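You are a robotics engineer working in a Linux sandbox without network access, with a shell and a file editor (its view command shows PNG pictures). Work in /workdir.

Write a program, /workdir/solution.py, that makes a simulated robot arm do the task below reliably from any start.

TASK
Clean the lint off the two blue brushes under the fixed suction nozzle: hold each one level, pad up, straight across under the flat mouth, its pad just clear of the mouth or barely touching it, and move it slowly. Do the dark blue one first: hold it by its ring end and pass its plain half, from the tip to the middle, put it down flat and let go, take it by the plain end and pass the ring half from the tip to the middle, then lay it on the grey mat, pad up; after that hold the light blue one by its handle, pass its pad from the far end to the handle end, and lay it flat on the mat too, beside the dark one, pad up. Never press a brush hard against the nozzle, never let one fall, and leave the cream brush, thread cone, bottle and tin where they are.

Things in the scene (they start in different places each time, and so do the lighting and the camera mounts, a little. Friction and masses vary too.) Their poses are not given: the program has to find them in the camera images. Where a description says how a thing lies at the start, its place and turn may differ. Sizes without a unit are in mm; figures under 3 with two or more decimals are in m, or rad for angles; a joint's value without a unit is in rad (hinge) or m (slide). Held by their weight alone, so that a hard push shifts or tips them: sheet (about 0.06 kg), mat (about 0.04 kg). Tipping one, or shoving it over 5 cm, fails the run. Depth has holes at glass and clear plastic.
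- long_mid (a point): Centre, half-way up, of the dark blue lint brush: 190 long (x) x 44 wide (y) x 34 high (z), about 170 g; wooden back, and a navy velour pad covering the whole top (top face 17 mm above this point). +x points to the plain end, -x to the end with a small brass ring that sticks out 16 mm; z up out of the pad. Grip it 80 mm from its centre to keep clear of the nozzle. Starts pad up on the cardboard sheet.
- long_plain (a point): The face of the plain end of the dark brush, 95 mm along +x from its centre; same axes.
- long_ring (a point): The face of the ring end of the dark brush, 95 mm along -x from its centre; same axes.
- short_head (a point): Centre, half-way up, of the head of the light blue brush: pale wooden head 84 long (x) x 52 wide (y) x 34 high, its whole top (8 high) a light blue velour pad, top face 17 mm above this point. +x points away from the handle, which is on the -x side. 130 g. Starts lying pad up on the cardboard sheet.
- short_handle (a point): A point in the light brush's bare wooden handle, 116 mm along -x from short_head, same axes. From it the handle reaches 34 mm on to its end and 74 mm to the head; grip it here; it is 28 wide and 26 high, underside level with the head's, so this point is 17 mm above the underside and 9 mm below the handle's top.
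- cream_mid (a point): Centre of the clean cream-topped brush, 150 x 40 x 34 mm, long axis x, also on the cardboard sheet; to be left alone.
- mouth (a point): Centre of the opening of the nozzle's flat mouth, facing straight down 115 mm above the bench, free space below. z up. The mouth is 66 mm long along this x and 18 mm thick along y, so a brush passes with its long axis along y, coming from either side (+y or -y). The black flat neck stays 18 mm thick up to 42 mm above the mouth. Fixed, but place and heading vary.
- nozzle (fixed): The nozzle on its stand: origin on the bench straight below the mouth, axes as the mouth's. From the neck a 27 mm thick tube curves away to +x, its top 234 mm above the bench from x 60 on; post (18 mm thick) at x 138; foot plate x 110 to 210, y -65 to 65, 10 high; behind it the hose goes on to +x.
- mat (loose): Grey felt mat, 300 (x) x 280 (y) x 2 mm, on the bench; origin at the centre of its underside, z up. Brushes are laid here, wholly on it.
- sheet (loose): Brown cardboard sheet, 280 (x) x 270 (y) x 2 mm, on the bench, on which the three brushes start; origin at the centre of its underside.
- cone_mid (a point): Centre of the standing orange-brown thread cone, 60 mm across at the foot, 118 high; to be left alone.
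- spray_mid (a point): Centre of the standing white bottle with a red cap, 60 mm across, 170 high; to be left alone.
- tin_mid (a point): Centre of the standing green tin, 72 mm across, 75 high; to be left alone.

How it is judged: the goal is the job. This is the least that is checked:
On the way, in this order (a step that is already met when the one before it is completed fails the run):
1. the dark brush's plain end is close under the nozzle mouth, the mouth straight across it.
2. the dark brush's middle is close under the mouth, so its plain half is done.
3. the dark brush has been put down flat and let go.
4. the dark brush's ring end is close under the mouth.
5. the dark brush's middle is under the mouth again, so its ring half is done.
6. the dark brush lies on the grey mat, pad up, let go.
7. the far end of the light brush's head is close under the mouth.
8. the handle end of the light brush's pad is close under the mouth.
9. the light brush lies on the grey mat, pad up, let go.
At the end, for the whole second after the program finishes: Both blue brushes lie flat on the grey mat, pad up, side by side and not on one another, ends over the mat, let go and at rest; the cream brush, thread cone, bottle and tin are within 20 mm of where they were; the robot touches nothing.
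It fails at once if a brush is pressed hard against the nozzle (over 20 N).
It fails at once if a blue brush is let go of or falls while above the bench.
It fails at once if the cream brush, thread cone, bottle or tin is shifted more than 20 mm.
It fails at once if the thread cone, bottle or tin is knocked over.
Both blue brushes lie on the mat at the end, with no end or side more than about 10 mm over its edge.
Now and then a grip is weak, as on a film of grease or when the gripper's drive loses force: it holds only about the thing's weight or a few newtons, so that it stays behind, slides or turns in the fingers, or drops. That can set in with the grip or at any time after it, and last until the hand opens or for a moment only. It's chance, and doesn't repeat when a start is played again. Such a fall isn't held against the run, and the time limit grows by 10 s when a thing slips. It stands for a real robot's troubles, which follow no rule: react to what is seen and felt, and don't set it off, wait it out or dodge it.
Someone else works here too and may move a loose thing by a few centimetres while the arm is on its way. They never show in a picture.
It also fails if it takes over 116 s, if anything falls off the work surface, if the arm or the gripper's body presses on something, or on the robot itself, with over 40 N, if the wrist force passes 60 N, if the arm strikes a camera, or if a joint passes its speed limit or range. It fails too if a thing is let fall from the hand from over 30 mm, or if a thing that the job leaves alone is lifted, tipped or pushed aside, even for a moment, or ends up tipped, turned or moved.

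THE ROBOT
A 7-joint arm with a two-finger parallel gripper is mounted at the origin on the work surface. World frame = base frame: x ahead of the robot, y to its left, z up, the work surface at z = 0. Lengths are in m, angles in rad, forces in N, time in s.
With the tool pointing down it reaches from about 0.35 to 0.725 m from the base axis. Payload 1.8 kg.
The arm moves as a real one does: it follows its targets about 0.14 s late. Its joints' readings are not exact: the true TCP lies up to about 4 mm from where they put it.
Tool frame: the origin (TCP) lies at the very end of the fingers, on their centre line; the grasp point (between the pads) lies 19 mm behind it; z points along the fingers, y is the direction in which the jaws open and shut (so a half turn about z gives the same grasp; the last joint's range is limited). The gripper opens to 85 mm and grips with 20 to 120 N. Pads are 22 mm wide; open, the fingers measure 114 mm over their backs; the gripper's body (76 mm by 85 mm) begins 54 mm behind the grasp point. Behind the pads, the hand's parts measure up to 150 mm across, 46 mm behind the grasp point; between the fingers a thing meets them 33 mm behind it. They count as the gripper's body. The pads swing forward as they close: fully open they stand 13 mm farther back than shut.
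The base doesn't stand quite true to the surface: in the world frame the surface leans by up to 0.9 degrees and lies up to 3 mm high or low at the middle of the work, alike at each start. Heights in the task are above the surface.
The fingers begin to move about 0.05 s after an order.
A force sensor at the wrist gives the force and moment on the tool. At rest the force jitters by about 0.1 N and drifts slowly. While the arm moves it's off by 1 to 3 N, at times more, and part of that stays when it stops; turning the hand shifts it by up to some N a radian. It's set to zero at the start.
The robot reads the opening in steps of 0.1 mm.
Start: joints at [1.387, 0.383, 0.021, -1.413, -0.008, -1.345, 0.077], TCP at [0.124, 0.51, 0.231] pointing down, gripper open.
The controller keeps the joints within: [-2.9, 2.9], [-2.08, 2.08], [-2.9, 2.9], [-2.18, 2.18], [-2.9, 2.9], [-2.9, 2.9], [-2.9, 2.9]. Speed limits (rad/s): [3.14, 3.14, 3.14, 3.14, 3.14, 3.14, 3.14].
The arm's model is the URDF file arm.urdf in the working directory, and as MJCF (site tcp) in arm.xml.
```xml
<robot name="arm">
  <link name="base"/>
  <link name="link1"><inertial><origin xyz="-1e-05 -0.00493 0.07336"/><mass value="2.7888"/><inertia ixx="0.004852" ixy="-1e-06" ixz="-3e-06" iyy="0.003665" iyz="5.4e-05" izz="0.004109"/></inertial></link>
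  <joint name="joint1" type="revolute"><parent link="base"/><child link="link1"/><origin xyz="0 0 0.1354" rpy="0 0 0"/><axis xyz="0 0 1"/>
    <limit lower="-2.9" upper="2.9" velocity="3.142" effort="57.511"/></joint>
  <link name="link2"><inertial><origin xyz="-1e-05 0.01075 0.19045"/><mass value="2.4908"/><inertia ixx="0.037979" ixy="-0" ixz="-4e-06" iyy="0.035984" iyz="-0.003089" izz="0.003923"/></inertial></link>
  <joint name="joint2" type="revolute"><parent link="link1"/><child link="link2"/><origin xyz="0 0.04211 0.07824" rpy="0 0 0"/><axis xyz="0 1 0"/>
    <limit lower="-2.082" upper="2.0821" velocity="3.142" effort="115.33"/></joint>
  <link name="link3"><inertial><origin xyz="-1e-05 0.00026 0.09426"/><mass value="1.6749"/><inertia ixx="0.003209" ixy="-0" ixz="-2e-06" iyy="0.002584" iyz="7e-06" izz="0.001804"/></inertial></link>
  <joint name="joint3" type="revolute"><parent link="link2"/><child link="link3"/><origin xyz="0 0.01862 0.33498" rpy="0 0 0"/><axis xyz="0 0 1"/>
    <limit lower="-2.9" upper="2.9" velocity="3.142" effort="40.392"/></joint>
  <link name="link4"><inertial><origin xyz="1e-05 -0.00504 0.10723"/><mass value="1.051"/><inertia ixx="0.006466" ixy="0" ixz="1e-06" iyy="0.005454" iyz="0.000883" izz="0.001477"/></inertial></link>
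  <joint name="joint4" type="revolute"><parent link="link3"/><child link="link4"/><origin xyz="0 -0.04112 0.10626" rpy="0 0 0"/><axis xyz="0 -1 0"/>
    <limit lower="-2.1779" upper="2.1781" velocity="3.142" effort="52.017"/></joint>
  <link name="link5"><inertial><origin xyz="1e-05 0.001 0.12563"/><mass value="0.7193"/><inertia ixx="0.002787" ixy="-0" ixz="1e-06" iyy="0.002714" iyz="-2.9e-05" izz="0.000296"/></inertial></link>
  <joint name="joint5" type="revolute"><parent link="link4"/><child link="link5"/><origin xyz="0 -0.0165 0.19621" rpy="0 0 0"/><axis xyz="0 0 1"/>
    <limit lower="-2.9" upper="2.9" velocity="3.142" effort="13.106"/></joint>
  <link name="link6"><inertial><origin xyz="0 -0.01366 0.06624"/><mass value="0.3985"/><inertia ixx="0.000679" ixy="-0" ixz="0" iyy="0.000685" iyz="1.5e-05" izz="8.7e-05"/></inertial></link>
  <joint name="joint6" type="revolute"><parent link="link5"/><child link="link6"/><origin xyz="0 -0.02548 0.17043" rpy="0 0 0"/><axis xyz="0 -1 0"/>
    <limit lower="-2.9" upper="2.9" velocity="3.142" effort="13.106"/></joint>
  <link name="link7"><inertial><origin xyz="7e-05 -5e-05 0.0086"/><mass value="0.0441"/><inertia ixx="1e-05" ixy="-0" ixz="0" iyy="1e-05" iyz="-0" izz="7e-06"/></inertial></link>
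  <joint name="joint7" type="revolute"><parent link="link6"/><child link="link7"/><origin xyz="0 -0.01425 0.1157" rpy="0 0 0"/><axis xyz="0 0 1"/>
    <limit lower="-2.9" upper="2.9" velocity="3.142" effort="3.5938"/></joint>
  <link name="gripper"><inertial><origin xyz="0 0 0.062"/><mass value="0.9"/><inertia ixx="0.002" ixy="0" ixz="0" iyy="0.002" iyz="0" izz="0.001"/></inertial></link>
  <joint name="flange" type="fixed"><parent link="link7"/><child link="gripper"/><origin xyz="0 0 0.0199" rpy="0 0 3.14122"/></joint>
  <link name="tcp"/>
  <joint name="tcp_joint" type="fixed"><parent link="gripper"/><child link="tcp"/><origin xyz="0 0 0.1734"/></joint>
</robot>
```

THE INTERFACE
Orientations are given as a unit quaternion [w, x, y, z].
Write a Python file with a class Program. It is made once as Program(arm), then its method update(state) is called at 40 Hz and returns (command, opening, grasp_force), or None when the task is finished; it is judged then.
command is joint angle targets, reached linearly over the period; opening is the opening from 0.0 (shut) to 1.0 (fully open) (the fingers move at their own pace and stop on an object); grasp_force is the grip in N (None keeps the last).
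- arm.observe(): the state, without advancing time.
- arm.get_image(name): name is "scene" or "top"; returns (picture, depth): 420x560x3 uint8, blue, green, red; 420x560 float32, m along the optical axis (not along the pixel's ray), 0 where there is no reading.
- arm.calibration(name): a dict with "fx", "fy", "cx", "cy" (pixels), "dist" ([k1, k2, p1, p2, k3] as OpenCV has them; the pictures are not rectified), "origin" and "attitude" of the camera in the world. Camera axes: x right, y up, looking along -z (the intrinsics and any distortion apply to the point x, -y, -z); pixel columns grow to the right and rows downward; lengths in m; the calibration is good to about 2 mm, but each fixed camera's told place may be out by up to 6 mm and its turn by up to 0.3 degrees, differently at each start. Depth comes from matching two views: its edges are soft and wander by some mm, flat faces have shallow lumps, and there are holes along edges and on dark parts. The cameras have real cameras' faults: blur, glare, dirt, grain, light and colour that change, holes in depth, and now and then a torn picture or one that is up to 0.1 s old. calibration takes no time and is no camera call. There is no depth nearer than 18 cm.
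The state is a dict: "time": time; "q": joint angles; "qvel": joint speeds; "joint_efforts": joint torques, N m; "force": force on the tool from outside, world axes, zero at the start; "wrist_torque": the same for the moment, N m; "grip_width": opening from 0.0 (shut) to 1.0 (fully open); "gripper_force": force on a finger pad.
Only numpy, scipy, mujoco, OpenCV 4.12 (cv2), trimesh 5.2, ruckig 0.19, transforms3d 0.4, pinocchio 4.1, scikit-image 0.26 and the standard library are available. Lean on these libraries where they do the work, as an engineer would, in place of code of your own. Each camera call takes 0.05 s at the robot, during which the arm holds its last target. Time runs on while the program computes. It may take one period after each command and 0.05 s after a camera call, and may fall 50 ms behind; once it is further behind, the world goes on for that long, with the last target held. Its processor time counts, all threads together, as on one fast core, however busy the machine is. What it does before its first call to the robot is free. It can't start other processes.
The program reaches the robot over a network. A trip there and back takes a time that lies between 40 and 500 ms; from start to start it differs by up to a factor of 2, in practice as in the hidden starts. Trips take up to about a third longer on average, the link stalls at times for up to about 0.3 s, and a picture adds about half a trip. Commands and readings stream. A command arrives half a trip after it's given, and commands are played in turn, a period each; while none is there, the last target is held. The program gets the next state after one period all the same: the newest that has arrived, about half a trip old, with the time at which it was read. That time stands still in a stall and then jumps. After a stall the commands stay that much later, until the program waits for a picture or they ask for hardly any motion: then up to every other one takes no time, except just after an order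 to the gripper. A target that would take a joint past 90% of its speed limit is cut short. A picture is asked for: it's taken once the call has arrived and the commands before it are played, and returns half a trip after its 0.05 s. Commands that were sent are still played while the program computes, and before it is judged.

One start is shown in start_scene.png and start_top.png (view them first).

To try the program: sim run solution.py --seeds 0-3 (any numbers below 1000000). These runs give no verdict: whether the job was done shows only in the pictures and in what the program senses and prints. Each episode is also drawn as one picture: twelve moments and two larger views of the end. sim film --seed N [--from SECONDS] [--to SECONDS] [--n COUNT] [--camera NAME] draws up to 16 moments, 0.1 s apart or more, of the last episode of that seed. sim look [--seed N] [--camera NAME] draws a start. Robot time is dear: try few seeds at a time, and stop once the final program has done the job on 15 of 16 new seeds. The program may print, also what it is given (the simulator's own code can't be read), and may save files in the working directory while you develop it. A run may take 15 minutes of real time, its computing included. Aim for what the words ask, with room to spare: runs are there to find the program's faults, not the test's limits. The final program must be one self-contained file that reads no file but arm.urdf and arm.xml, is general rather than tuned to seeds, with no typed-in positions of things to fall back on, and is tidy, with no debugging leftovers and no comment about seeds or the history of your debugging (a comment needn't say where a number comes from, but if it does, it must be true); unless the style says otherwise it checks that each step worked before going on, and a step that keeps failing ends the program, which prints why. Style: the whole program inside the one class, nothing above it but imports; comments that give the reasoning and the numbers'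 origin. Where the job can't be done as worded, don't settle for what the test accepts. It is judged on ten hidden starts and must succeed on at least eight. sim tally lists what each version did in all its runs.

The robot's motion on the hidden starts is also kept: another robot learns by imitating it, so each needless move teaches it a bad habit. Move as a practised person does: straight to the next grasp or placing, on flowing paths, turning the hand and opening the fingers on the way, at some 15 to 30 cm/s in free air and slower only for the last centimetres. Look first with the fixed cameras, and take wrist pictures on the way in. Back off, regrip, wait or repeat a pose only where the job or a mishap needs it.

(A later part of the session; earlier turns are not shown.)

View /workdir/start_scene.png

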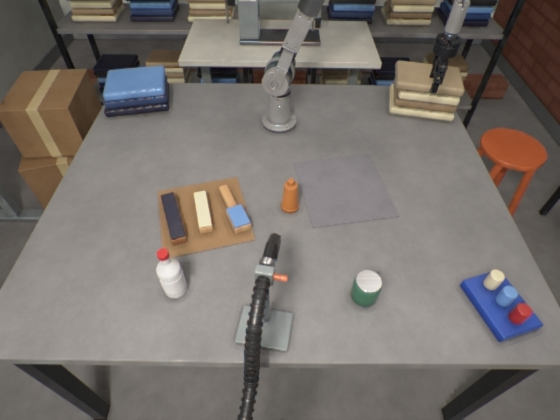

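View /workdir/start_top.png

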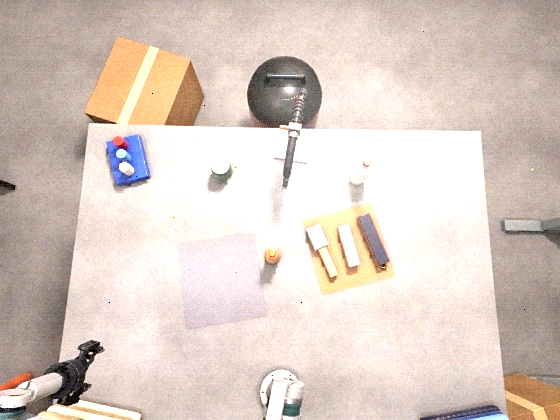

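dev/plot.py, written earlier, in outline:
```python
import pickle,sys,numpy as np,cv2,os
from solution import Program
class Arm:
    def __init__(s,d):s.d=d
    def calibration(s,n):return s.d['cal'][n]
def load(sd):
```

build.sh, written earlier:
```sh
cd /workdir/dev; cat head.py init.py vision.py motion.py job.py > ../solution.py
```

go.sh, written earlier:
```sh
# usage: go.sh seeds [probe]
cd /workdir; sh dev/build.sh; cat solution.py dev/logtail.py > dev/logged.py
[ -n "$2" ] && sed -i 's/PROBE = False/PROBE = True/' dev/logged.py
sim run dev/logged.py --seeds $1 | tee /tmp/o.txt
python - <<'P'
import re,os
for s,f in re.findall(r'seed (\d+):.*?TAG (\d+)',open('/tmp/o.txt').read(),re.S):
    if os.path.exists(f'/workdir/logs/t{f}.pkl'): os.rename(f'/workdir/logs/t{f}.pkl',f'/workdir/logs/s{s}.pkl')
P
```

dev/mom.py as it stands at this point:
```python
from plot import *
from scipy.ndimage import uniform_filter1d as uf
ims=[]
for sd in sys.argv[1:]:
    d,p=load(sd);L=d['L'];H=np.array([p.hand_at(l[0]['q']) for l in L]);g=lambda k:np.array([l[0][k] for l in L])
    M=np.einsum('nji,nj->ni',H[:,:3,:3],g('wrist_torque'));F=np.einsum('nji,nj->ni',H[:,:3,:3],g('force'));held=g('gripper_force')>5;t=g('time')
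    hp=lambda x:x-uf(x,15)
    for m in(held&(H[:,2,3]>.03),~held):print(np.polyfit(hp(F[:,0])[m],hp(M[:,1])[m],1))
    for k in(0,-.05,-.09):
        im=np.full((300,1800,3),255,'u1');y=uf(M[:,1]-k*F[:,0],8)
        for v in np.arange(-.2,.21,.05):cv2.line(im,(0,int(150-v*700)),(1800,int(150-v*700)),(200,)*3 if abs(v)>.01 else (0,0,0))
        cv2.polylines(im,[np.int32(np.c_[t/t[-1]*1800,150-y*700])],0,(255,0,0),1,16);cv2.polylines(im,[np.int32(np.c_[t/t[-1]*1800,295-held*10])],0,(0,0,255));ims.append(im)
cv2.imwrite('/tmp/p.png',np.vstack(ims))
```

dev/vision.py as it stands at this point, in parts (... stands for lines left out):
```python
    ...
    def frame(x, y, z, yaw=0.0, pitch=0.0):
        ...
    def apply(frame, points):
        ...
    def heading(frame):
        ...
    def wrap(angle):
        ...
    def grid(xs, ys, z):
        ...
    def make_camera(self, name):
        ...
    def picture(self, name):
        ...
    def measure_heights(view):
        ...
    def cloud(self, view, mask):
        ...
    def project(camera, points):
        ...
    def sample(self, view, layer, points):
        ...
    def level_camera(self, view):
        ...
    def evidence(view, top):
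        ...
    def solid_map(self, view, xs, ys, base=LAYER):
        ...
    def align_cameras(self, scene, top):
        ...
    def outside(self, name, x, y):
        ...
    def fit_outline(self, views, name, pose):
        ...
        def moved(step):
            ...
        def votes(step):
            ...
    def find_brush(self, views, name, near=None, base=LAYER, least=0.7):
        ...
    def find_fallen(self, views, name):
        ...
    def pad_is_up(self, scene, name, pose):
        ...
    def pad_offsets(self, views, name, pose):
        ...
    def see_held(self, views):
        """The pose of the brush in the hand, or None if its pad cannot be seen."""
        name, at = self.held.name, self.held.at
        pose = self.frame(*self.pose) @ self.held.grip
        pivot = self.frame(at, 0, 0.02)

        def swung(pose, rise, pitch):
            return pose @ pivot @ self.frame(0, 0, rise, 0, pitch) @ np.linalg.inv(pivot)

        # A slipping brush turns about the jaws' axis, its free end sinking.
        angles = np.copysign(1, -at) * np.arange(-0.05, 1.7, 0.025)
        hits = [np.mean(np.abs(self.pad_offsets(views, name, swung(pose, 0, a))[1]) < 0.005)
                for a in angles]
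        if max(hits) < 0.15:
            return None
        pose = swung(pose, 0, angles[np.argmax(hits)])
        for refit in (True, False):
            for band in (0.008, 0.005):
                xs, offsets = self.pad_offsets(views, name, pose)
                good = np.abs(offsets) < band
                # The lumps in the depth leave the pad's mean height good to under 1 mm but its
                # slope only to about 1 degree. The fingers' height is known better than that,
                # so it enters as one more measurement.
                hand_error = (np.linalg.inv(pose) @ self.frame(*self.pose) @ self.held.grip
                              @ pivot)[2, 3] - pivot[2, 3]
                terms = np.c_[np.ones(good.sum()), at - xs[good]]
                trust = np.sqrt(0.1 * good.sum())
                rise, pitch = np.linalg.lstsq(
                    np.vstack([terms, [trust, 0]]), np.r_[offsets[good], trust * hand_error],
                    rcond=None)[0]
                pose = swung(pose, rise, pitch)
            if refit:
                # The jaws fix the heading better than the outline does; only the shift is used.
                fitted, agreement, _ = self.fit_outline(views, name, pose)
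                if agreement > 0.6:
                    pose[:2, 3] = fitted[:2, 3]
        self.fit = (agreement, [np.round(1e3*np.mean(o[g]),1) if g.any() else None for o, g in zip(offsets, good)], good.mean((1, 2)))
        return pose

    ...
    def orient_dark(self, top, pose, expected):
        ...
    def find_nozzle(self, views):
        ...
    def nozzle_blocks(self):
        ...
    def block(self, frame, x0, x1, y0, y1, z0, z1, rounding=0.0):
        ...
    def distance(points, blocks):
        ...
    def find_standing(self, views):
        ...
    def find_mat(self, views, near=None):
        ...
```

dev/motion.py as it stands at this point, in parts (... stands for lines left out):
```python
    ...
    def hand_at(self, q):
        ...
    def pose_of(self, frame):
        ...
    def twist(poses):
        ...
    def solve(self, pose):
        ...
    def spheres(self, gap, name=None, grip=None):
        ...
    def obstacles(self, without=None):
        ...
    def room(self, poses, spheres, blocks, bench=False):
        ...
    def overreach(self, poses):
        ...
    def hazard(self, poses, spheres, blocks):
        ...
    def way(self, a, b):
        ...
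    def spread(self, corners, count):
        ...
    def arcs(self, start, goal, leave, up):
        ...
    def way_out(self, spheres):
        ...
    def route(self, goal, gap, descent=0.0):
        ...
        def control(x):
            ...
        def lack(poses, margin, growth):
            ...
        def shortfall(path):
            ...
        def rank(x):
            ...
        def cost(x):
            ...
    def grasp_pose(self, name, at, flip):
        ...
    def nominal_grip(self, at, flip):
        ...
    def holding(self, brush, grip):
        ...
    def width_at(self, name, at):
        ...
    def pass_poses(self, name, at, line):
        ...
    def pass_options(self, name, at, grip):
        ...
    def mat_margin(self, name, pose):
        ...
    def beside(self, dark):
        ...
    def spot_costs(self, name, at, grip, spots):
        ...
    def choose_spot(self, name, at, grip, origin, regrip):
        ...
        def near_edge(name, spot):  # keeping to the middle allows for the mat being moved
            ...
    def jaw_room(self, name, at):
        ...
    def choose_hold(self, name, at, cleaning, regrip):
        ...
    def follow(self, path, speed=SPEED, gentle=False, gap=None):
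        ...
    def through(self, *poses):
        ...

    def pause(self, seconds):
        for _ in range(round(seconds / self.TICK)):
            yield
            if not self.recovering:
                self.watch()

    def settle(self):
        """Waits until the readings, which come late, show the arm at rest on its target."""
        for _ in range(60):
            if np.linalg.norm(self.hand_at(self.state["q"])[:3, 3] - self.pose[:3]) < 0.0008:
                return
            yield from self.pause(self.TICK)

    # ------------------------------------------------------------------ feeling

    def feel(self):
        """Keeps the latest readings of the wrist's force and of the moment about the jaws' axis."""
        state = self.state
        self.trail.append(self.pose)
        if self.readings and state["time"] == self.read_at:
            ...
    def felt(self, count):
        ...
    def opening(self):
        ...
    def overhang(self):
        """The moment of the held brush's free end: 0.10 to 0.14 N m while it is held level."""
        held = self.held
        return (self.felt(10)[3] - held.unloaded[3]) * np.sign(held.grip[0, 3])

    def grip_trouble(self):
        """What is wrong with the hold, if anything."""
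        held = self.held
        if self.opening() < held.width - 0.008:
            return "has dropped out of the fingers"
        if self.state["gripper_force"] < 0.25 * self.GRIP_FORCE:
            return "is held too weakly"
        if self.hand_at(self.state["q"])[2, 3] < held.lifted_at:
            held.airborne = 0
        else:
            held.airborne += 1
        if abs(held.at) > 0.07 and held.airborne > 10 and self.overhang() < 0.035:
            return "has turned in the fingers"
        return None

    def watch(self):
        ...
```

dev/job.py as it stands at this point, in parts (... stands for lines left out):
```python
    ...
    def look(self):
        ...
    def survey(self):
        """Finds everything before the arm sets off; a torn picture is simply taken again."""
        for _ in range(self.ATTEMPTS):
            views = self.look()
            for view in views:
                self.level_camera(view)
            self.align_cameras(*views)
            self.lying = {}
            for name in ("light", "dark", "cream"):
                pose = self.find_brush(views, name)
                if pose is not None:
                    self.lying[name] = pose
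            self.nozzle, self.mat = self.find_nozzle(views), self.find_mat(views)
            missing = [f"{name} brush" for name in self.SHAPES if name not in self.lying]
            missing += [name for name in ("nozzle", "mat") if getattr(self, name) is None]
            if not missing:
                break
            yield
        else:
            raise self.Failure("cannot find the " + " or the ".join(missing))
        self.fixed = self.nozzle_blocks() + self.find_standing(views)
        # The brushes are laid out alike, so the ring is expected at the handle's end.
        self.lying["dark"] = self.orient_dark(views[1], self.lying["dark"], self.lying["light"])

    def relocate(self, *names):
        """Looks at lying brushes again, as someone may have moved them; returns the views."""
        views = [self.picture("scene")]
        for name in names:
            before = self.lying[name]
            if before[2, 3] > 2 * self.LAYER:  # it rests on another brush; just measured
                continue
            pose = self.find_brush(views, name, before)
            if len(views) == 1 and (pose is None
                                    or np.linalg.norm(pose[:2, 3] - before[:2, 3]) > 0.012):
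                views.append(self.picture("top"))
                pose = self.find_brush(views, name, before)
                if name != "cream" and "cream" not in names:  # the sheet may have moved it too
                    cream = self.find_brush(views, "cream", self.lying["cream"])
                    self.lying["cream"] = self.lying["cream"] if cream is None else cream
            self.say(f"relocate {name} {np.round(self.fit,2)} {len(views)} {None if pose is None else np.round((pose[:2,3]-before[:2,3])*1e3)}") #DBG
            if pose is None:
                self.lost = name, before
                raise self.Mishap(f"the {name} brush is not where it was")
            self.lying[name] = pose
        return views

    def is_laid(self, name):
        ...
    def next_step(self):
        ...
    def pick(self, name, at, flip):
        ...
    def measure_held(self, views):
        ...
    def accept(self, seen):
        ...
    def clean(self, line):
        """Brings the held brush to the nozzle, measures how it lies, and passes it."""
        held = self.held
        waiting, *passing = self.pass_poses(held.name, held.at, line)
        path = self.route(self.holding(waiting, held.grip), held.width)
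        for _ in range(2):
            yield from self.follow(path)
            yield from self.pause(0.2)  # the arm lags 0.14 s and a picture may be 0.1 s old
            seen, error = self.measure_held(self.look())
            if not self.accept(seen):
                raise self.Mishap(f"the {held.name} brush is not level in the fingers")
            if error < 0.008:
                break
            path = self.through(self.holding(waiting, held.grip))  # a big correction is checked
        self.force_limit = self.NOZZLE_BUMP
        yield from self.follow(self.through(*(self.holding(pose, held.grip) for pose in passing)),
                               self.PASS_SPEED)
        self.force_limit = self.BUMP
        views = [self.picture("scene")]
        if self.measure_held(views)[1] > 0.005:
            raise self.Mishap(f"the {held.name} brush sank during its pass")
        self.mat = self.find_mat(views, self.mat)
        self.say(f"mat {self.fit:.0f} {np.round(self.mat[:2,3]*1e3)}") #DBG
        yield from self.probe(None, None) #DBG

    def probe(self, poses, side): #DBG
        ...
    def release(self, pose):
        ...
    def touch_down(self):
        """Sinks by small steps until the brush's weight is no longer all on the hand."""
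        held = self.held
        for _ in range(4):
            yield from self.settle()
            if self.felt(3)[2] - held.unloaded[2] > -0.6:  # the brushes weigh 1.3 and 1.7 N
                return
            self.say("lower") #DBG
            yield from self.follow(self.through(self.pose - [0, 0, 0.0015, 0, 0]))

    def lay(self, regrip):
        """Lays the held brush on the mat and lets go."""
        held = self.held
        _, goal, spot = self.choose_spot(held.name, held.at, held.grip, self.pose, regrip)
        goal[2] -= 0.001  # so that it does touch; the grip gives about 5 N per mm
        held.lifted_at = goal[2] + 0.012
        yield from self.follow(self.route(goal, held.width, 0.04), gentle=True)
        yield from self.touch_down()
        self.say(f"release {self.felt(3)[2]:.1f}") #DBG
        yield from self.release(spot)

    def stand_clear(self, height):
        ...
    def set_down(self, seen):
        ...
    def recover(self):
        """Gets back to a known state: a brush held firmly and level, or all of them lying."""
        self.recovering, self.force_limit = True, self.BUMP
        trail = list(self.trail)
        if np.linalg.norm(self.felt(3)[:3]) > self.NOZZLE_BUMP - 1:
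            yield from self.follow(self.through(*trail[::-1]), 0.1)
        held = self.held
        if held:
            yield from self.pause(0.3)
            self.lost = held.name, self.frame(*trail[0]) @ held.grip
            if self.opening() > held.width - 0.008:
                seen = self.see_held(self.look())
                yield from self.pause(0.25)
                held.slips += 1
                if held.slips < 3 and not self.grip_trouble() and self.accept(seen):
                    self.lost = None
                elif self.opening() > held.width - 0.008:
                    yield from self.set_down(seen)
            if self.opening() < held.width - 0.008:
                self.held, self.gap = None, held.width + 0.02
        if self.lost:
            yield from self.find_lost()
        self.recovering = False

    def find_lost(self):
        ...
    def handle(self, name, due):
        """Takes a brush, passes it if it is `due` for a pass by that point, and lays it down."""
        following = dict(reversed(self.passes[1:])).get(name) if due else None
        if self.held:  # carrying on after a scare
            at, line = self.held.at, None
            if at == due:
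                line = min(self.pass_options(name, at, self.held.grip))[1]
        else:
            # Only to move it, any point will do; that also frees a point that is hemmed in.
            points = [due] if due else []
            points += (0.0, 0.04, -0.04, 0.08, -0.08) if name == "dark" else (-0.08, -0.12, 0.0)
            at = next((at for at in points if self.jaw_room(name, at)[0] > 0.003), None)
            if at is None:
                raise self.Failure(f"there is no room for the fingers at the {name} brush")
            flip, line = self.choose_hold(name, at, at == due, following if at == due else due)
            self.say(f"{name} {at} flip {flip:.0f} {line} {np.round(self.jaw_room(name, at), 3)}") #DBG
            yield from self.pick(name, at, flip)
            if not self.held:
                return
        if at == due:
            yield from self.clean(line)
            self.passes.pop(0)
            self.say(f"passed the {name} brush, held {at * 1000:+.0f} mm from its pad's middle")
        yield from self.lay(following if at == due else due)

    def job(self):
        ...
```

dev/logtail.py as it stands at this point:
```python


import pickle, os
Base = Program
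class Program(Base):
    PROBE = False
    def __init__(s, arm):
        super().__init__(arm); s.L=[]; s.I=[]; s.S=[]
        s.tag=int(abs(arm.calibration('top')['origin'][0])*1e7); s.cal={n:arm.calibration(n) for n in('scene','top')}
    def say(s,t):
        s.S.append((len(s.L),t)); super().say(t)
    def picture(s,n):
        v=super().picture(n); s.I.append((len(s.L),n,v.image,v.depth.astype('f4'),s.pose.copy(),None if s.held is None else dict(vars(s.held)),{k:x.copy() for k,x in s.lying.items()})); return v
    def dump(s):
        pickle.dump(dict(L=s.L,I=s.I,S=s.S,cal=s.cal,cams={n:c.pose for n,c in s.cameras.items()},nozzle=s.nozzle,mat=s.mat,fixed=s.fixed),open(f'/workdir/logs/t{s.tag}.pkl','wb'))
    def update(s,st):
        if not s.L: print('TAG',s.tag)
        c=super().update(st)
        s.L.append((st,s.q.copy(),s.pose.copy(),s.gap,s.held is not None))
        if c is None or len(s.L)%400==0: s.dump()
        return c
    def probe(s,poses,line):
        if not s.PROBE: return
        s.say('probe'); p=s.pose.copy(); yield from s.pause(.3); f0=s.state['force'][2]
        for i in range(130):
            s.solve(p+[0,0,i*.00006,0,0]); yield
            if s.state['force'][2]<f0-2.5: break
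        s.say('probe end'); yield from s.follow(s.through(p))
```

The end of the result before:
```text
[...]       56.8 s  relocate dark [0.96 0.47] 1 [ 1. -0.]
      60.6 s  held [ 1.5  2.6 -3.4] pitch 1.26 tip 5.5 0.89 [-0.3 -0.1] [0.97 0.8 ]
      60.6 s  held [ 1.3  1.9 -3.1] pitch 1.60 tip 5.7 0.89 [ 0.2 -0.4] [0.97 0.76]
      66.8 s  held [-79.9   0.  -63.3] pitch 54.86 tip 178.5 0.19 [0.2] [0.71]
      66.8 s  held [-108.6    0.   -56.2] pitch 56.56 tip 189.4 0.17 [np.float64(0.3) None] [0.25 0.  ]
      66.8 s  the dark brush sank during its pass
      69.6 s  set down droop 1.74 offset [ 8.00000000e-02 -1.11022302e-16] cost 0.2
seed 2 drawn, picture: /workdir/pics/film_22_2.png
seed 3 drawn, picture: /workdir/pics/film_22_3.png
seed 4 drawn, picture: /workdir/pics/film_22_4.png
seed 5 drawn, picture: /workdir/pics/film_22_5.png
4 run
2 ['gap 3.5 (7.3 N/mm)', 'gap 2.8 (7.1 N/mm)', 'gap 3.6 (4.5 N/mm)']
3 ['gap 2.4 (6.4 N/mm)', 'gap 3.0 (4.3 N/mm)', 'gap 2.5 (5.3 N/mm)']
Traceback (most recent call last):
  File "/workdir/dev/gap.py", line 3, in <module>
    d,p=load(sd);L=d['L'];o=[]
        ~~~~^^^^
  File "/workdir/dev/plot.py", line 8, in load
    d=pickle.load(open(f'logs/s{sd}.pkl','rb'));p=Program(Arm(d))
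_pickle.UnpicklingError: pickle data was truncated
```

```bash
cd /workdir/dev; cat > mom.py <<'E'
from plot import *
from scipy.ndimage import uniform_filter1d as uf
ims=[]
for sd in sys.argv[1:]:
    d,p=load(sd);L=d['L'];H=np.array([p.hand_at(l[0]['q']) for l in L]);g=lambda k:np.array([l[0][k] for l in L])
    M=np.einsum('nji,nj->ni',H[:,:3,:3],g('wrist_torque'));F=np.einsum('nji,nj->ni',H[:,:3,:3],g('force'));held=g('gripper_force')>5;t=g('time')
    im=np.full((400,1800,3),255,'u1');y=uf(M[:,1]+.05*F[:,0],10)
    for v in np.arange(-.25,.26,.05):cv2.line(im,(0,int(200-v*700)),(1800,int(200-v*700)),(200,)*3 if abs(v)>.01 else (0,0,0))
    for s in range(0,int(t[-1]),5):cv2.putText(im,str(s),(int(s/t[-1]*1800),12),0,.4,0)
    for Y,c in((200-y*700,(255,0,0)),(395-held*10,(0,0,255)),(200-uf(F[:,2],10)*35,(0,160,0)),(400-H[:,2,3]*400,(150,150,150))):cv2.polylines(im,[np.int32(np.c_[t/t[-1]*1800,Y])],0,c,1,16)
    ims.append(im)
cv2.imwrite('/tmp/p.png',np.vstack(ims))
E
python mom.py 2 3
```

View /tmp/p.png

View /workdir/pics/film_22_3.png

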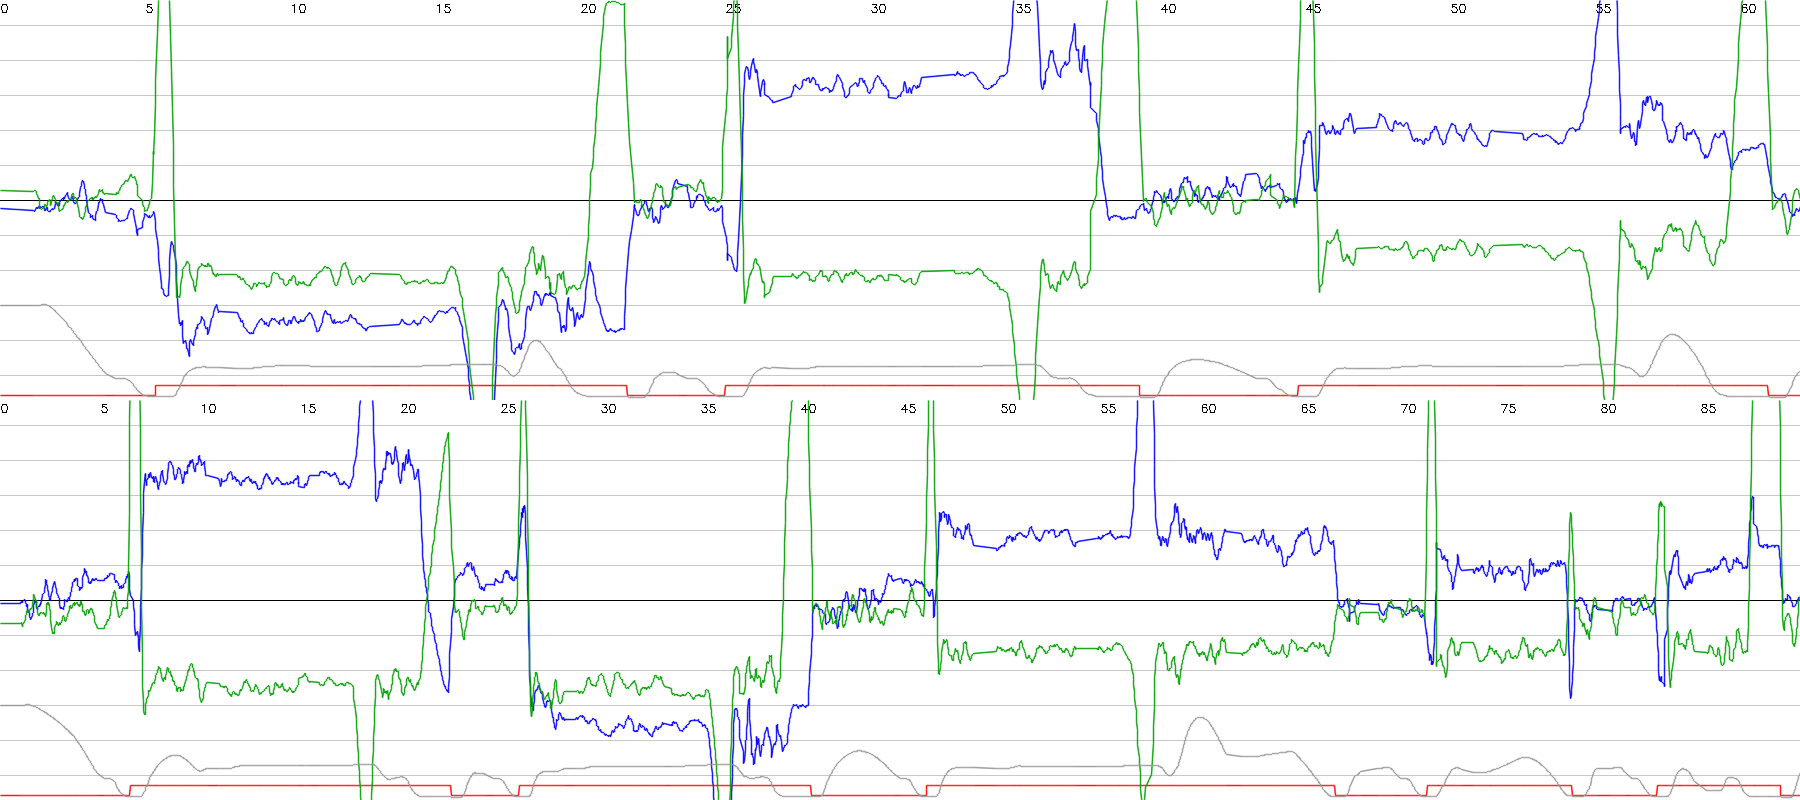

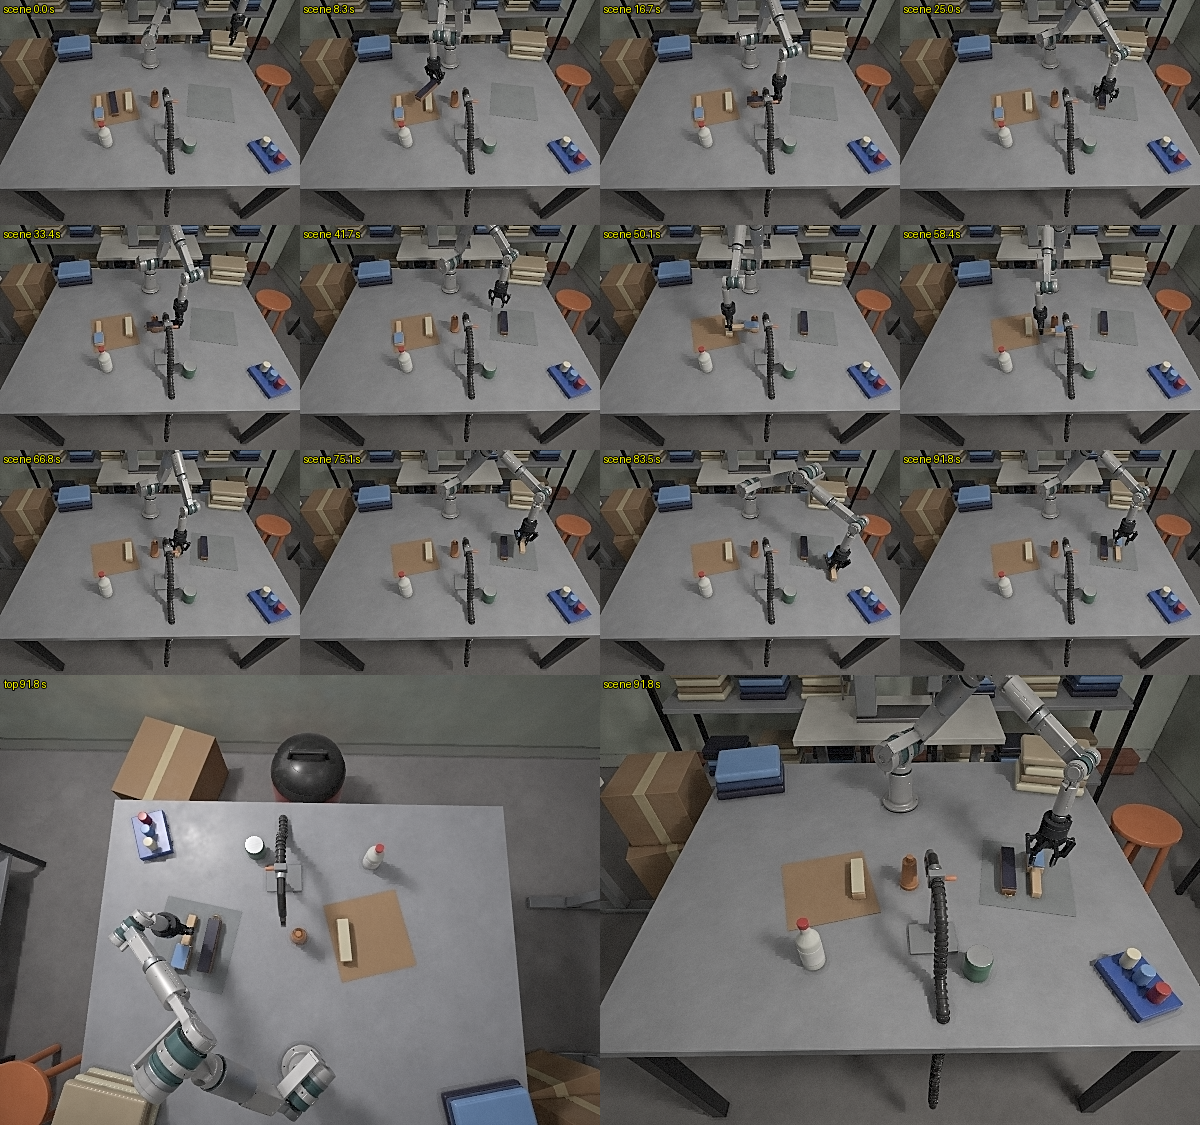

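```bash
cd /workdir/dev; python - <<'E'
s=open('vision.py').read()
a=s.index("        # A slipping brush turns about");b=s.index("        for refit in (True, False)")
s=s[:a]+'''        # A slipping brush turns about the jaws' axis, its free end sinking. At the right angle
        # the cameras see a surface just in front of its centre line, and never past it.
        forward = np.copysign(1, -at)
        tip = self.SHAPES[name][0][int(forward > 0)]
        centre_line = np.outer(np.linspace(at + 0.03 * forward, tip - 0.008 * forward, 25), [1, 0, 0])
        angles = forward * np.arange(-0.1, 1.75, 0.025)
        lines = np.array([self.apply(swung(pose, 0, a), centre_line + [0, 0, 0.017]) for a in angles])
        score = -1.0 * (lines[..., 2].min(1) < 0.004)
        for view in views:
            camera = view.camera.pose
            cover = (lines - camera[:3, 3]) @ camera[:3, 2] - self.sample(view, view.depth, lines)
            raised = self.sample(view, view.height, lines) > 0.008
            hits = ((cover > 0.005) & (cover < 0.04) & raised) * 1.0 - (cover < -0.005)
            score += hits.mean(1) / len(views)
        if score.max() < 0.1:
            return None
        likely = angles[score > score.max() - 0.15]
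        if np.abs(likely).min() > 0.2:  # too steep to be corrected, so this will do
            return swung(pose, 0, np.median(likely))
        angles = forward * np.arange(-0.05, 0.3, 0.02)
        hits = [np.mean(np.abs(self.pad_offsets(views, name, swung(pose, 0, a))[1]) < 0.004)
                for a in angles]
        if max(hits) < 0.15:
            return None
        pose = swung(pose, 0, angles[np.argmax(hits)])
'''+s[b:]
s=s.replace("        # A slipping brush turns about","        self.fit = (0, 0, 0) #DBG\n        # A slipping brush turns about")
open('vision.py','w').write(s)
s=open('motion.py').read()
s=s.replace('''0.10 to 0.14 N m while it is held level."""
        held = self.held
        return (self.felt(10)[3] - held.unloaded[3]) * np.sign(held.grip[0, 3])''','''0.08 to 0.18 N m while it is held level.

        The sensor's offset (0.03 N m) changes on the way, so only half of it is taken off.
        """
        held = self.held
        return (self.felt(10)[3] - held.unloaded[3] / 2) * np.sign(held.grip[0, 3])''').replace("self.overhang() < 0.035","self.overhang() < 0.03")
open('motion.py','w').write(s)
s=open('job.py').read()
s=s.replace("(-0.08, -0.12, 0.0)","(-0.065, -0.12, 0.0)")
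open('job.py','w').write(s)
s=open('logtail.py').read()
s=s.replace("v.image,v.depth.astype('f4')","v.image[:,:].copy() if len(s.I)<2 else cv2.imencode('.jpg',v.image)[1],np.nan_to_num(v.depth*2e4).clip(0,65535).astype('u2')")
s=s.replace('''        c=super().update(st)
''','''        try: c=super().update(st)
        except Exception:
            s.dump(); raise
        if c is None:
            V=s.look(); B=np.array(s.find_standing(V)); A=np.array(s.fixed[7:])
            cr=s.find_brush(V,'cream',s.lying['cream'])
            print('END moved', [round(1e3*np.linalg.norm(B[:,:2]-a[:2],axis=1).min()) for a in A], 'cream', None if cr is None else np.round([*(cr[:2,3]-s.cream0[:2,3])*1e3,np.degrees(s.wrap(s.heading(cr)-s.heading(s.cream0)))]), 'margins',{n:round(1e3*s.mat_margin(n,s.lying[n])) for n in('dark','light') if n in s.lying})
        if not s.L: s.cream0=s.lying['cream']
''').replace("if c is None or len(s.L)%400==0: s.dump()","if c is None: s.dump()")
open('logtail.py','w').write(s)
E
sh build.sh; cat > t6.py <<'E'
from plot import *
from types import SimpleNamespace as NS
import time
def view(p,I):
    im,dp=I[2],I[3]
    if im.ndim<3:im=cv2.imdecode(im,1)
    if dp.dtype==np.uint16:dp=np.where(dp>0,dp/2e4,np.nan).astype('f4')
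    v=NS(camera=p.cameras[I[1]],image=im,depth=dp);p.measure_heights(v);return v
if __name__=='__main__':
 for sd in sys.argv[1:]:
    d,p=load(sd);G={}
    for I in d['I']:
        if I[5]:G.setdefault(I[0],[]).append(I)
    for k,Is in G.items():
        p.pose=Is[0][4];p.held=NS(**Is[0][5]);o=[]
        for V in([view(p,Is[0])],[view(p,I) for I in Is[-2:]]):
            t=time.time();s=p.see_held(V)
            if s is None:o.append(None);continue
            e=np.linalg.solve(p.frame(*p.pose)@p.held.grip,s);o.append((np.round(e[:3,3]*1e3,1),round(np.degrees(-e[2,0]),1),round(time.time()-t,3)))
        print(sd,'%.1f'%d['L'][k-1][0]['time'],p.held.name,*o)
E
python t6.py 0 1 2 3
```

```text
0 7.3 dark (array([-9.8,  2.2, -2.2]), np.float64(0.4), 0.016) (array([-7.5,  3.1, -2.1]), np.float64(0.5), 0.019)
0 12.8 dark (array([ 1.2, -1.7,  0.4]), np.float64(-0.5), 0.015) (array([ 1.3, -1. ,  0.1]), np.float64(-0.2), 0.025)
0 24.8 dark (array([ 7. , -0.6, -0.9]), np.float64(-0.8), 0.018) (array([-1.1,  0. , -1.3]), np.float64(-1.1), 0.021)
0 30.0 dark (array([2.2, 2.3, 0.7]), np.float64(0.2), 0.015) (array([0.6, 1. , 0.5]), np.float64(0.1), 0.022)
0 43.8 light (array([-9. ,  3. , -1.9]), np.float64(0.6), 0.014) (array([-6. ,  1.6, -1.6]), np.float64(0.8), 0.019)
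0 49.0 light (array([-0.9, -0.9,  0.3]), np.float64(-0.3), 0.012) (array([-0.8, -1.7,  0.2]), np.float64(-0.0), 0.016)
1 9.1 dark (array([-1.6,  2. , -1.2]), np.float64(-0.3), 0.012) (array([-0.4,  2.1, -1.4]), np.float64(-0.2), 0.018)
1 14.4 dark (array([ 2.6,  0.5, -0.1]), np.float64(-0.1), 0.012) (array([2.2, 0.5, 0. ]), np.float64(-0.3), 0.018)
2 7.5 dark (array([-6.3, -0.5, -0.7]), np.float64(0.1), 0.015) (array([-4.2, -0.1, -0.8]), np.float64(-0.1), 0.019)
2 12.8 dark (array([-1.6,  0.9, -1.2]), np.float64(0.1), 0.013) (array([ 0.7,  0. , -1.2]), np.float64(0.5), 0.019)
2 26.6 dark (array([ 0.8, -4. , -0.9]), np.float64(-0.5), 0.014) (array([ 1.1, -2.6, -1.1]), np.float64(-0.5), 0.018)
2 31.7 dark (array([ 1.9, -0.3, -1.1]), np.float64(0.5), 0.012) (array([-4. ,  1.5, -0.1]), np.float64(0.2), 0.017)
2 46.7 light (array([-3.8,  0.4, -0.5]), np.float64(0.3), 0.013) (array([-0.1,  0.7, -0. ]), np.float64(-0.1), 0.017)
2 51.5 light (array([-2.4, -2. , -1.1]), np.float64(-0.4), 0.013) (array([-1.2, -1.9, -1.6]), np.float64(0.4), 0.019)
3 10.3 dark (array([-8.3, -3.2, -1.3]), np.float64(-0.5), 0.021) (array([-1.1, -2.3, -1.2]), np.float64(-0.0), 0.023)
3 15.4 dark (array([-3.5, -0.6, -0.7]), np.float64(-0.2), 0.015) (array([-3.5, -0.6, -0.7]), np.float64(-0.2), 0.015)
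3 28.2 dark (array([ 5.9, -0.7, -2.2]), np.float64(-0.4), 0.017) (array([-2.7, -1.5, -2. ]), np.float64(-0.8), 0.022)
3 33.2 dark (array([ 0.9,  1.1, -1.5]), np.float64(-0.2), 0.015) (array([ 0.9,  1.1, -1.5]), np.float64(-0.2), 0.015)
3 48.6 light (array([-0.8,  2.1, -0.3]), np.float64(0.3), 0.015) (array([ 0.8,  1.8, -1. ]), np.float64(0.6), 0.022)
3 53.9 light (array([-3. , -2.3,  2.4]), np.float64(-1.2), 0.015) (array([-3. , -0.3,  1.2]), np.float64(-1.1), 0.021)
3 61.3 light None None
3 73.0 light None (array([ 3.5,  2.1, -2.6]), np.float64(1.1), 0.024)
3 84.7 light None (array([ 3.6,  0.7, -0.2]), np.float64(0.9), 0.023)
```

```bash
cd /workdir/dev; python - <<'E'
s=open('job.py').read()
a=s.index("        for _ in range(4):\n            yield from self.settle()");b=s.index("    def lay(")
s=s[:a]+'''        for _ in range(4):
            arrived = 0
            for _ in range(60):
                above = self.hand_at(self.state["q"])[2, 3] - self.pose[2]
                if above < 0.002 and self.felt(3)[2] - held.unloaded[2] > -0.5:
                    return  # the brushes weigh 1.3 and 1.7 N
                arrived += above < 0.0004
                if arrived > 3:
                    break
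                yield from self.pause(self.TICK)
            self.say("lower") #DBG
            yield from self.follow(self.through(self.pose - [0, 0, 0.0015, 0, 0]))

'''+s[b:]
s=s.replace("goal[2] -= 0.001  # so that it does touch; the grip gives about 5 N per mm","goal[2] -= 0.0005  # so that it does touch; arm and grip give way by 1 mm per 6 N")
s=s.replace('''            self.lying[name] = pose
        return views
''','''            # A view past the hand is the poorer one, so small differences are not believed.
            if np.abs(self.apply(pose, ends) - self.apply(before, ends)).max() > 0.007:
                self.lying[name] = pose
        return views
''').replace('''        views = [self.picture("scene")]
        for name in names:
''','''        views = [self.picture("scene")]
        for name in names:
            ends = [[self.SHAPES[name][-1][0], 0, 0], [self.SHAPES[name][0][1], 0, 0]]
''')
s=s.replace('''                if held.slips < 3 and not self.grip_trouble() and self.accept(seen):
''','''                if seen is None and self.overhang() > 0.06:  # hidden, but it feels level
                    seen = self.frame(*self.pose) @ held.grip
                if held.slips < 3 and not self.grip_trouble() and self.accept(seen):
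''')
open('job.py','w').write(s)
s=open('motion.py').read()
a=s.index("    def settle(");b=s.index("    # ------------------------------------------------------------------ feeling")
s=s[:a]+s[b:]
open('motion.py','w').write(s)
E
sh go.sh 4-9 | grep -v -e TAG -e drawn -e passed -e printed
```

```text
seed 4: ran (63.42 s, 1.43 s of it while the program computed)
  peaks (forces smoothed over 0.04 s; joint_speed as a share of its limit): {'wrist_N': 43.1, 'joint_speed': 0.46}
       0.0 s  dark -0.08 flip 3 (1, 0.028, 0.0) [0.013 0.07 ]
       4.2 s  relocate dark [0.96 0.85] 1 [ 2. -1.]
       8.3 s  held [-0.4 -1.2 -7.3] pitch 4.28 tip 14.5 0.91 [ 0.7 -0.6] [0.96 0.87]
       8.3 s  held [ 0.1 -0.7 -7.3] pitch 4.25 tip 14.4 0.96 [ 0.1 -0.1] [0.97 0.84]
      10.6 s  held [-1.2 -0.3 -0.5] pitch -0.14 tip 0.3 0.95 [-0.7  0.7] [0.97 0.93]
      16.0 s  held [-3.3 -0.1 -0.3] pitch 0.40 tip 1.0 0.98 [-0.] [0.64]
      16.0 s  mat 127 [ 483. -217.]
      20.3 s  release -0.1
      20.7 s  dark 0.08 flip 3 (-1, 0.028, 0.0) [0.013 0.07 ]
      22.5 s  relocate dark [0.94 0.75] 1 [3. 2.]
      24.7 s  the dark brush is held too weakly
      26.0 s  set down droop 0.12 offset [-1.11022302e-16 -1.11022302e-16] cost 0.0
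      28.5 s  found [ 555. -233.    2.] pitch -0.00 [0.9  0.91]
      28.5 s  dark 0.08 flip 3 (-1, 0.028, 0.0) [0.013 0.07 ]
      30.1 s  relocate dark [0.96 0.74] 1 [ 3. -2.]
      33.4 s  held [ 1.2 -1.6 -2.1] pitch -0.49 tip 2.9 0.92 [-0.3 -0.1] [0.89 0.71]
      38.8 s  held [2.1 1.3 1.3] pitch 0.57 tip 2.2 0.93 [-0.1] [0.63]
      38.8 s  mat 68 [ 483. -217.]
      41.9 s  lower
      42.4 s  release -0.2
      42.8 s  light -0.12 flip 0 (-1, 0.028, 0.0) [0.01  0.048]
      45.9 s  relocate light [0.97 0.81] 1 [ 1. -0.]
      45.9 s  relocate dark [0.94 0.78] 1 [ 3. -1.]
      51.2 s  held [-2.5  3.3 -0.9] pitch 0.32 tip 1.1 0.93 [ 0.2 -0.2] [0.94 0.91]
      56.3 s  held [ 0.  -2.3  1.4] pitch -0.81 tip 2.0 0.93 [-0.] [1.]
      56.3 s  mat 69 [ 483. -217.]
      59.3 s  release -0.1
      60.8 s  relocate dark [0.96 0.76] 1 [ 3. -0.]
      60.8 s  relocate light [0.9  0.77] 1 [3. 1.]
      60.8 s  both brushes are cleaned and lie on the mat
    END moved [0, 1, 1, 1, 0] cream [ 0. -1.  1.] margins {'dark': 45, 'light': 44}
seed 5: ran (57.4 s, 0.97 s of it while the program computed)
  peaks (forces smoothed over 0.04 s; joint_speed as a share of its limit): {'wrist_N': 7.7, 'joint_speed': 0.43}
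       0.0 s  dark -0.08 flip 0 (-1, 0.028, 0.0) [0.013 0.07 ]
       5.7 s  relocate dark [0.95 0.82] 1 [0. 0.]
      10.0 s  held [-0.7  2.6  0.8] pitch -0.00 tip 0.8 0.91 [ 1.  -0.8] [0.97 0.75]
      15.4 s  held [-3.   1.9 -1.2] pitch -0.13 tip 1.0 0.9 [-0.1] [0.48]
      15.4 s  mat 89 [524. 329.]
      20.5 s  release -0.2
      20.9 s  dark 0.08 flip 0 (1, 0.028, 0.0) [0.013 0.07 ]
      22.6 s  relocate dark [0.93 0.68] 1 [ 4. -0.]
      26.4 s  held [-0.2 -1.4 -1. ] pitch -1.00 tip 2.7 0.83 [ 1.3 -0.9] [0.74 0.86]
      31.7 s  held [ 7.   5.1 -0.9] pitch -0.07 tip 1.1 0.84 [0.] [0.48]
      31.7 s  mat 91 [524. 329.]
      35.0 s  release -0.1
      35.4 s  light -0.12 flip 0 (1, 0.028, 0.0) [0.013 0.054]
      39.2 s  relocate light [0.97 0.79] 1 [ 1. -1.]
      39.2 s  relocate dark [0.97 0.83] 1 [-3. -2.]
      44.8 s  held [ 4.2 -0.5 -0.5] pitch 0.45 tip 0.9 0.83 [ 1.3 -0.6] [0.54 0.9 ]
      49.8 s  held [-5.1 -3.8 -0.7] pitch 0.37 tip 1.0 0.94 [0.] [1.]
      49.8 s  mat 78 [524. 329.]
      53.1 s  release 0.0
      54.5 s  relocate dark [0.97 0.85] 1 [-4. -1.]
      54.5 s  relocate light [0.95 0.82] 1 [-2. -0.]
      54.5 s  both brushes are cleaned and lie on the mat
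    END moved [1, 2, 0, 0, 1] cream [-2.  1. -1.] margins {'dark': 55, 'light': 54}
seed 6: ran (58.23 s, 0.97 s of it while the program computed)
  peaks (forces smoothed over 0.04 s; joint_speed as a share of its limit): {'wrist_N': 25.44, 'joint_speed': 0.4}
       0.0 s  dark -0.08 flip 3 (1, 0.028, 0.0) [0.013 0.07 ]
       4.0 s  relocate dark [0.99 0.75] 1 [ 3. -2.]
       7.6 s  held [ 0.8 -1.8 -0.7] pitch 0.80 tip 2.0 0.97 [-0.4  0.2] [0.92 0.85]
      12.8 s  held [-0.6 -0.3 -1. ] pitch -0.47 tip 0.2 0.9 [0.] [0.63]
      12.8 s  mat 294 [ 570. -253.]
      17.9 s  lower
      19.7 s  lower
      21.4 s  lower
      23.2 s  lower
      23.5 s  release 21.0
      23.9 s  dark 0.08 flip 3 (-1, 0.028, 0.0) [0.013 0.07 ]
      25.6 s  relocate dark [0.96 0.72] 1 [4. 0.]
      28.9 s  held [ 1.4 -0.6 -1.8] pitch -0.14 tip 2.1 0.92 [-0.5  0.3] [0.96 0.74]
      34.2 s  held [1.9 0.5 0.1] pitch -0.62 tip 0.9 0.84 [0.2] [0.64]
      34.2 s  mat 281 [ 570. -253.]
      37.2 s  lower
      37.8 s  release -0.3
      38.1 s  light -0.12 flip 3 (1, 0.028, 0.0) [0.013 0.054]
      41.4 s  relocate light [0.97 0.79] 1 [ 2. -1.]
      41.4 s  relocate dark [0.97 0.76] 1 [2. 3.]
      44.9 s  held [ 0.  -4.5  0.3] pitch 0.12 tip 0.2 0.94 [ 1.5 -1.1] [0.95 0.83]
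      49.8 s  held [ 0.6  2.4 -0.7] pitch 0.13 tip 0.8 0.91 [-0.1] [0.81]
      49.8 s  mat 292 [ 570. -253.]
      54.3 s  release 6.0
      55.7 s  relocate dark [0.92 0.55] 1 [3. 3.]
      55.7 s  relocate light [0.92 0.79] 1 [6. 1.]
      55.7 s  both brushes are cleaned and lie on the mat
    END moved [1, 3, 5, 5, 0] cream [ 1. -0. -0.] margins {'dark': 45, 'light': 44}
seed 7: ran (80.35 s, 1.4 s of it while the program computed)
  peaks (forces smoothed over 0.04 s; joint_speed as a share of its limit): {'wrist_N': 12.94, 'joint_speed': 0.52}
       0.0 s  dark -0.08 flip 0 (-1, 0.028, 0.0) [0.013 0.07 ]
       5.0 s  relocate dark [0.97 0.82] 1 [ 1. -1.]
       9.0 s  held [ 1.4  4.3 -0.7] pitch -0.22 tip 0.3 0.95 [-0.6  0.2] [0.97 0.72]
      14.0 s  held [ -7.6  -2.5 -13.8] pitch 9.24 tip 29.6 0.87 [-0.4] [0.56]
      14.0 s  held [ -4.9  -2.6 -12.9] pitch 8.97 tip 28.2 0.93 [ 0.3 -0. ] [0.55 0.41]
      14.0 s  the dark brush sank during its pass
      16.2 s  set down droop 0.16 offset [ 0.08 -0.18] cost 0.4
      21.8 s  found [ 641. -180.    2.] pitch -0.00 [0.96 0.81]
      21.8 s  dark -0.08 flip 0 (-1, 0.028, 0.0) [0.013 0.07 ]
      23.2 s  relocate dark [0.97 0.72] 1 [ 1. -3.]
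      26.3 s  held [ 0.6  2.3 -0.9] pitch 0.31 tip 1.4 0.92 [-0.   0.1] [0.98 0.75]
      31.4 s  held [ -7.6  -0.1 -11. ] pitch 7.09 tip 23.0 0.89 [-0.4] [0.61]
      31.4 s  held [ -4.7  -0.3 -10.4] pitch 7.28 tip 22.7 0.92 [ 0.3 -0.1] [0.57 0.45]
      31.4 s  the dark brush sank during its pass
      37.8 s  held [ 0.5 -4.4 -2.4] pitch 0.50 tip 3.2 0.9 [-0.7  0.4] [0.9  0.88]
      43.0 s  held [1.9 2.1 1.1] pitch -0.79 tip 2.4 0.85 [-0.1] [0.65]
      43.0 s  mat 50 [479. 302.]
      46.3 s  release 0.5
      46.6 s  dark 0.08 flip 0 (1, 0.028, 0.0) [0.013 0.07 ]
      48.2 s  relocate dark [0.94 0.53] 1 [2. 0.]
      51.8 s  held [ 3.2  2.6 -1.5] pitch -1.15 tip 3.5 0.9 [-0.4  0.3] [0.92 0.86]
      57.0 s  held [ 3.5 -2.3 -0.1] pitch -0.19 tip 0.4 0.9 [-0.] [0.68]
      57.0 s  mat 61 [479. 302.]
      60.0 s  release -0.2
      60.3 s  light -0.12 flip 0 (1, 0.028, 0.0) [0.013 0.054]
      63.5 s  relocate light [0.93 0.83] 1 [ 2. -2.]
      63.5 s  relocate dark [0.99 0.8 ] 1 [ 2. -5.]
      69.0 s  held [ 4.9 -4.   0.2] pitch -0.16 tip 0.3 0.9 [-0.3  0.4] [0.88 0.88]
      73.6 s  held [-2.9 -2.2 -0.7] pitch 0.79 tip 1.2 0.94 [0.] [0.85]
      73.6 s  mat 52 [479. 302.]
      76.8 s  release -0.7
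      78.0 s  relocate dark [0.98 0.8 ] 1 [ 2. -5.]
      78.0 s  relocate light [0.9 0.8] 1 [ 5. -3.]
      78.0 s  both brushes are cleaned and lie on the mat
    END moved [1, 0, 1, 1, 1] cream [-3.  1.  0.] margins {'dark': 55, 'light': 54}
seed 8: ran (61.38 s, 0.89 s of it while the program computed)
  peaks (forces smoothed over 0.04 s; joint_speed as a share of its limit): {'wrist_N': 8.87, 'joint_speed': 0.52}; upsets: ['mat was moved 16 mm at 25.0 s']
       0.0 s  dark -0.08 flip 0 (1, 0.028, 0.0) [0.013 0.07 ]
       3.2 s  relocate dark [0.97 0.77] 1 [ 2. -0.]
       7.5 s  the dark brush has turned in the fingers
       8.8 s  set down droop 0.01 offset [ 2.00000000e-02 -1.11022302e-16] cost 0.0
      12.1 s  found [612. 129.   2.] pitch -0.00 [0.93 0.81]
      12.1 s  dark -0.08 flip 0 (1, 0.028, 0.0) [0.013 0.07 ]
      13.7 s  relocate dark [0.97 0.67] 1 [2. 0.]
      16.7 s  held [-0.1  0.4 -2.1] pitch 1.25 tip 4.2 0.96 [-0.3  0.1] [0.94 0.86]
      22.0 s  held [-2.6  1.7 -0.3] pitch -0.59 tip 0.7 0.88 [-0.2] [0.52]
      22.0 s  mat 441 [ 434. -304.]
      26.0 s  release 0.1
      26.5 s  dark 0.08 flip 0 (-1, 0.028, 0.0) [0.013 0.07 ]
      28.2 s  relocate dark [0.95 0.73] 1 [3. 3.]
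      31.8 s  held [ 1.2  0.1 -0.9] pitch -0.97 tip 2.5 0.95 [ 0.2 -0. ] [0.82 0.85]
      37.1 s  held [-1.7 -0.9 -0.5] pitch -0.13 tip 0.7 0.94 [-0.] [0.58]
      37.1 s  mat 156 [ 434. -304.]
      40.4 s  release -0.3
      40.8 s  light -0.12 flip 0 (-1, 0.028, 0.0) [0.013 0.054]
      43.8 s  relocate light [0.93 0.81] 1 [ 2. -3.]
      43.8 s  relocate dark [0.97 0.79] 1 [3. 0.]
      49.0 s  held [-2.   2.4 -1.3] pitch 0.73 tip 1.9 0.95 [ 0.2 -0.1] [0.76 0.85]
      54.0 s  held [-2.6 -0.9 -1.1] pitch 0.71 tip 1.6 0.89 [0.2] [0.97]
      54.0 s  mat 173 [ 444. -297.]
      57.5 s  release 0.8
      58.8 s  relocate dark [0.95 0.82] 1 [3. 0.]
      58.8 s  relocate light [0.89 0.79] 1 [ 3. -1.]
      58.8 s  both brushes are cleaned and lie on the mat
    END moved [0, 0, 1, 1, 1] cream [-1.  1.  1.] margins {'dark': 46, 'light': 49}
seed 9: ran (64.45 s, 1.66 s of it while the program computed)
  peaks (forces smoothed over 0.04 s; joint_speed as a share of its limit): {'wrist_N': 30.63, 'joint_speed': 0.52}; upsets: ['mat was moved 22 mm at 18.3 s']
       0.0 s  dark -0.08 flip 0 (-1, 0.028, 0.0) [0.013 0.07 ]
       5.2 s  relocate dark [0.98 0.81] 1 [0. 1.]
       9.2 s  held [-0.5  1.5 -0.4] pitch -0.39 tip 0.3 0.98 [ 0.6 -1. ] [0.96 0.63]
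      14.5 s  held [-1.1 -0.6  0.9] pitch -0.24 tip 1.3 0.94 [0.1] [0.3]
      14.5 s  mat 64 [424. 209.]
      19.7 s  release -0.9
      20.1 s  dark 0.08 flip 0 (1, 0.028, 0.0) [0.013 0.07 ]
      21.8 s  relocate dark [0.91 0.61] 1 [ 0. 11.]
      25.3 s  held [-12.2  -1.4  -1.5] pitch -1.14 tip 3.3 0.92 [0.3 0. ] [0.6 0.8]
      30.3 s  held [2.2 2.  0.5] pitch 0.01 tip 0.5 0.84 [0.1] [0.54]
      30.3 s  mat 21 [403. 200.]
      33.0 s  release 0.7
      33.4 s  light -0.12 flip 0 (-1, 0.028, 0.0) [0.013 0.054]
      36.9 s  relocate light [0.91 0.84] 1 [2. 1.]
      36.9 s  relocate dark [0.96 0.58] 1 [ 2. -0.]
      41.0 s  held [ -4.    0.3 -14.9] pitch 7.02 tip 20.3 0.9 [ 1.4 -1.1] [1.   0.83]
      41.0 s  held [ -4.2   0.3 -15.3] pitch 7.35 tip 21.0 0.93 [ 0.7 -0.5] [0.99 0.75]
      43.5 s  held [ 0.6 -0.5  0.9] pitch -0.41 tip 1.2 0.9 [ 0.5 -0.4] [0.98 0.85]
      48.5 s  held [-0.6 -0.1  0.4] pitch -0.15 tip 0.5 0.92 [-0.3] [0.15]
      48.5 s  mat 62 [403. 200.]
      53.7 s  lower
      54.3 s  the hand has run into something
      56.1 s  the hand has run into something
      57.6 s  the hand has run into something
      59.4 s  set down droop 0.00 offset [-1.11022302e-16 -1.11022302e-16] cost 0.0
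      61.3 s  found [368. 247.   2.] pitch -0.00 [0.94 0.8 ]
      61.3 s  both brushes are cleaned and lie on the mat
    END moved [1, 1, 2, 2, 0] cream [-2. -0.  2.] margins {'dark': 44, 'light': 43}
6 run
```

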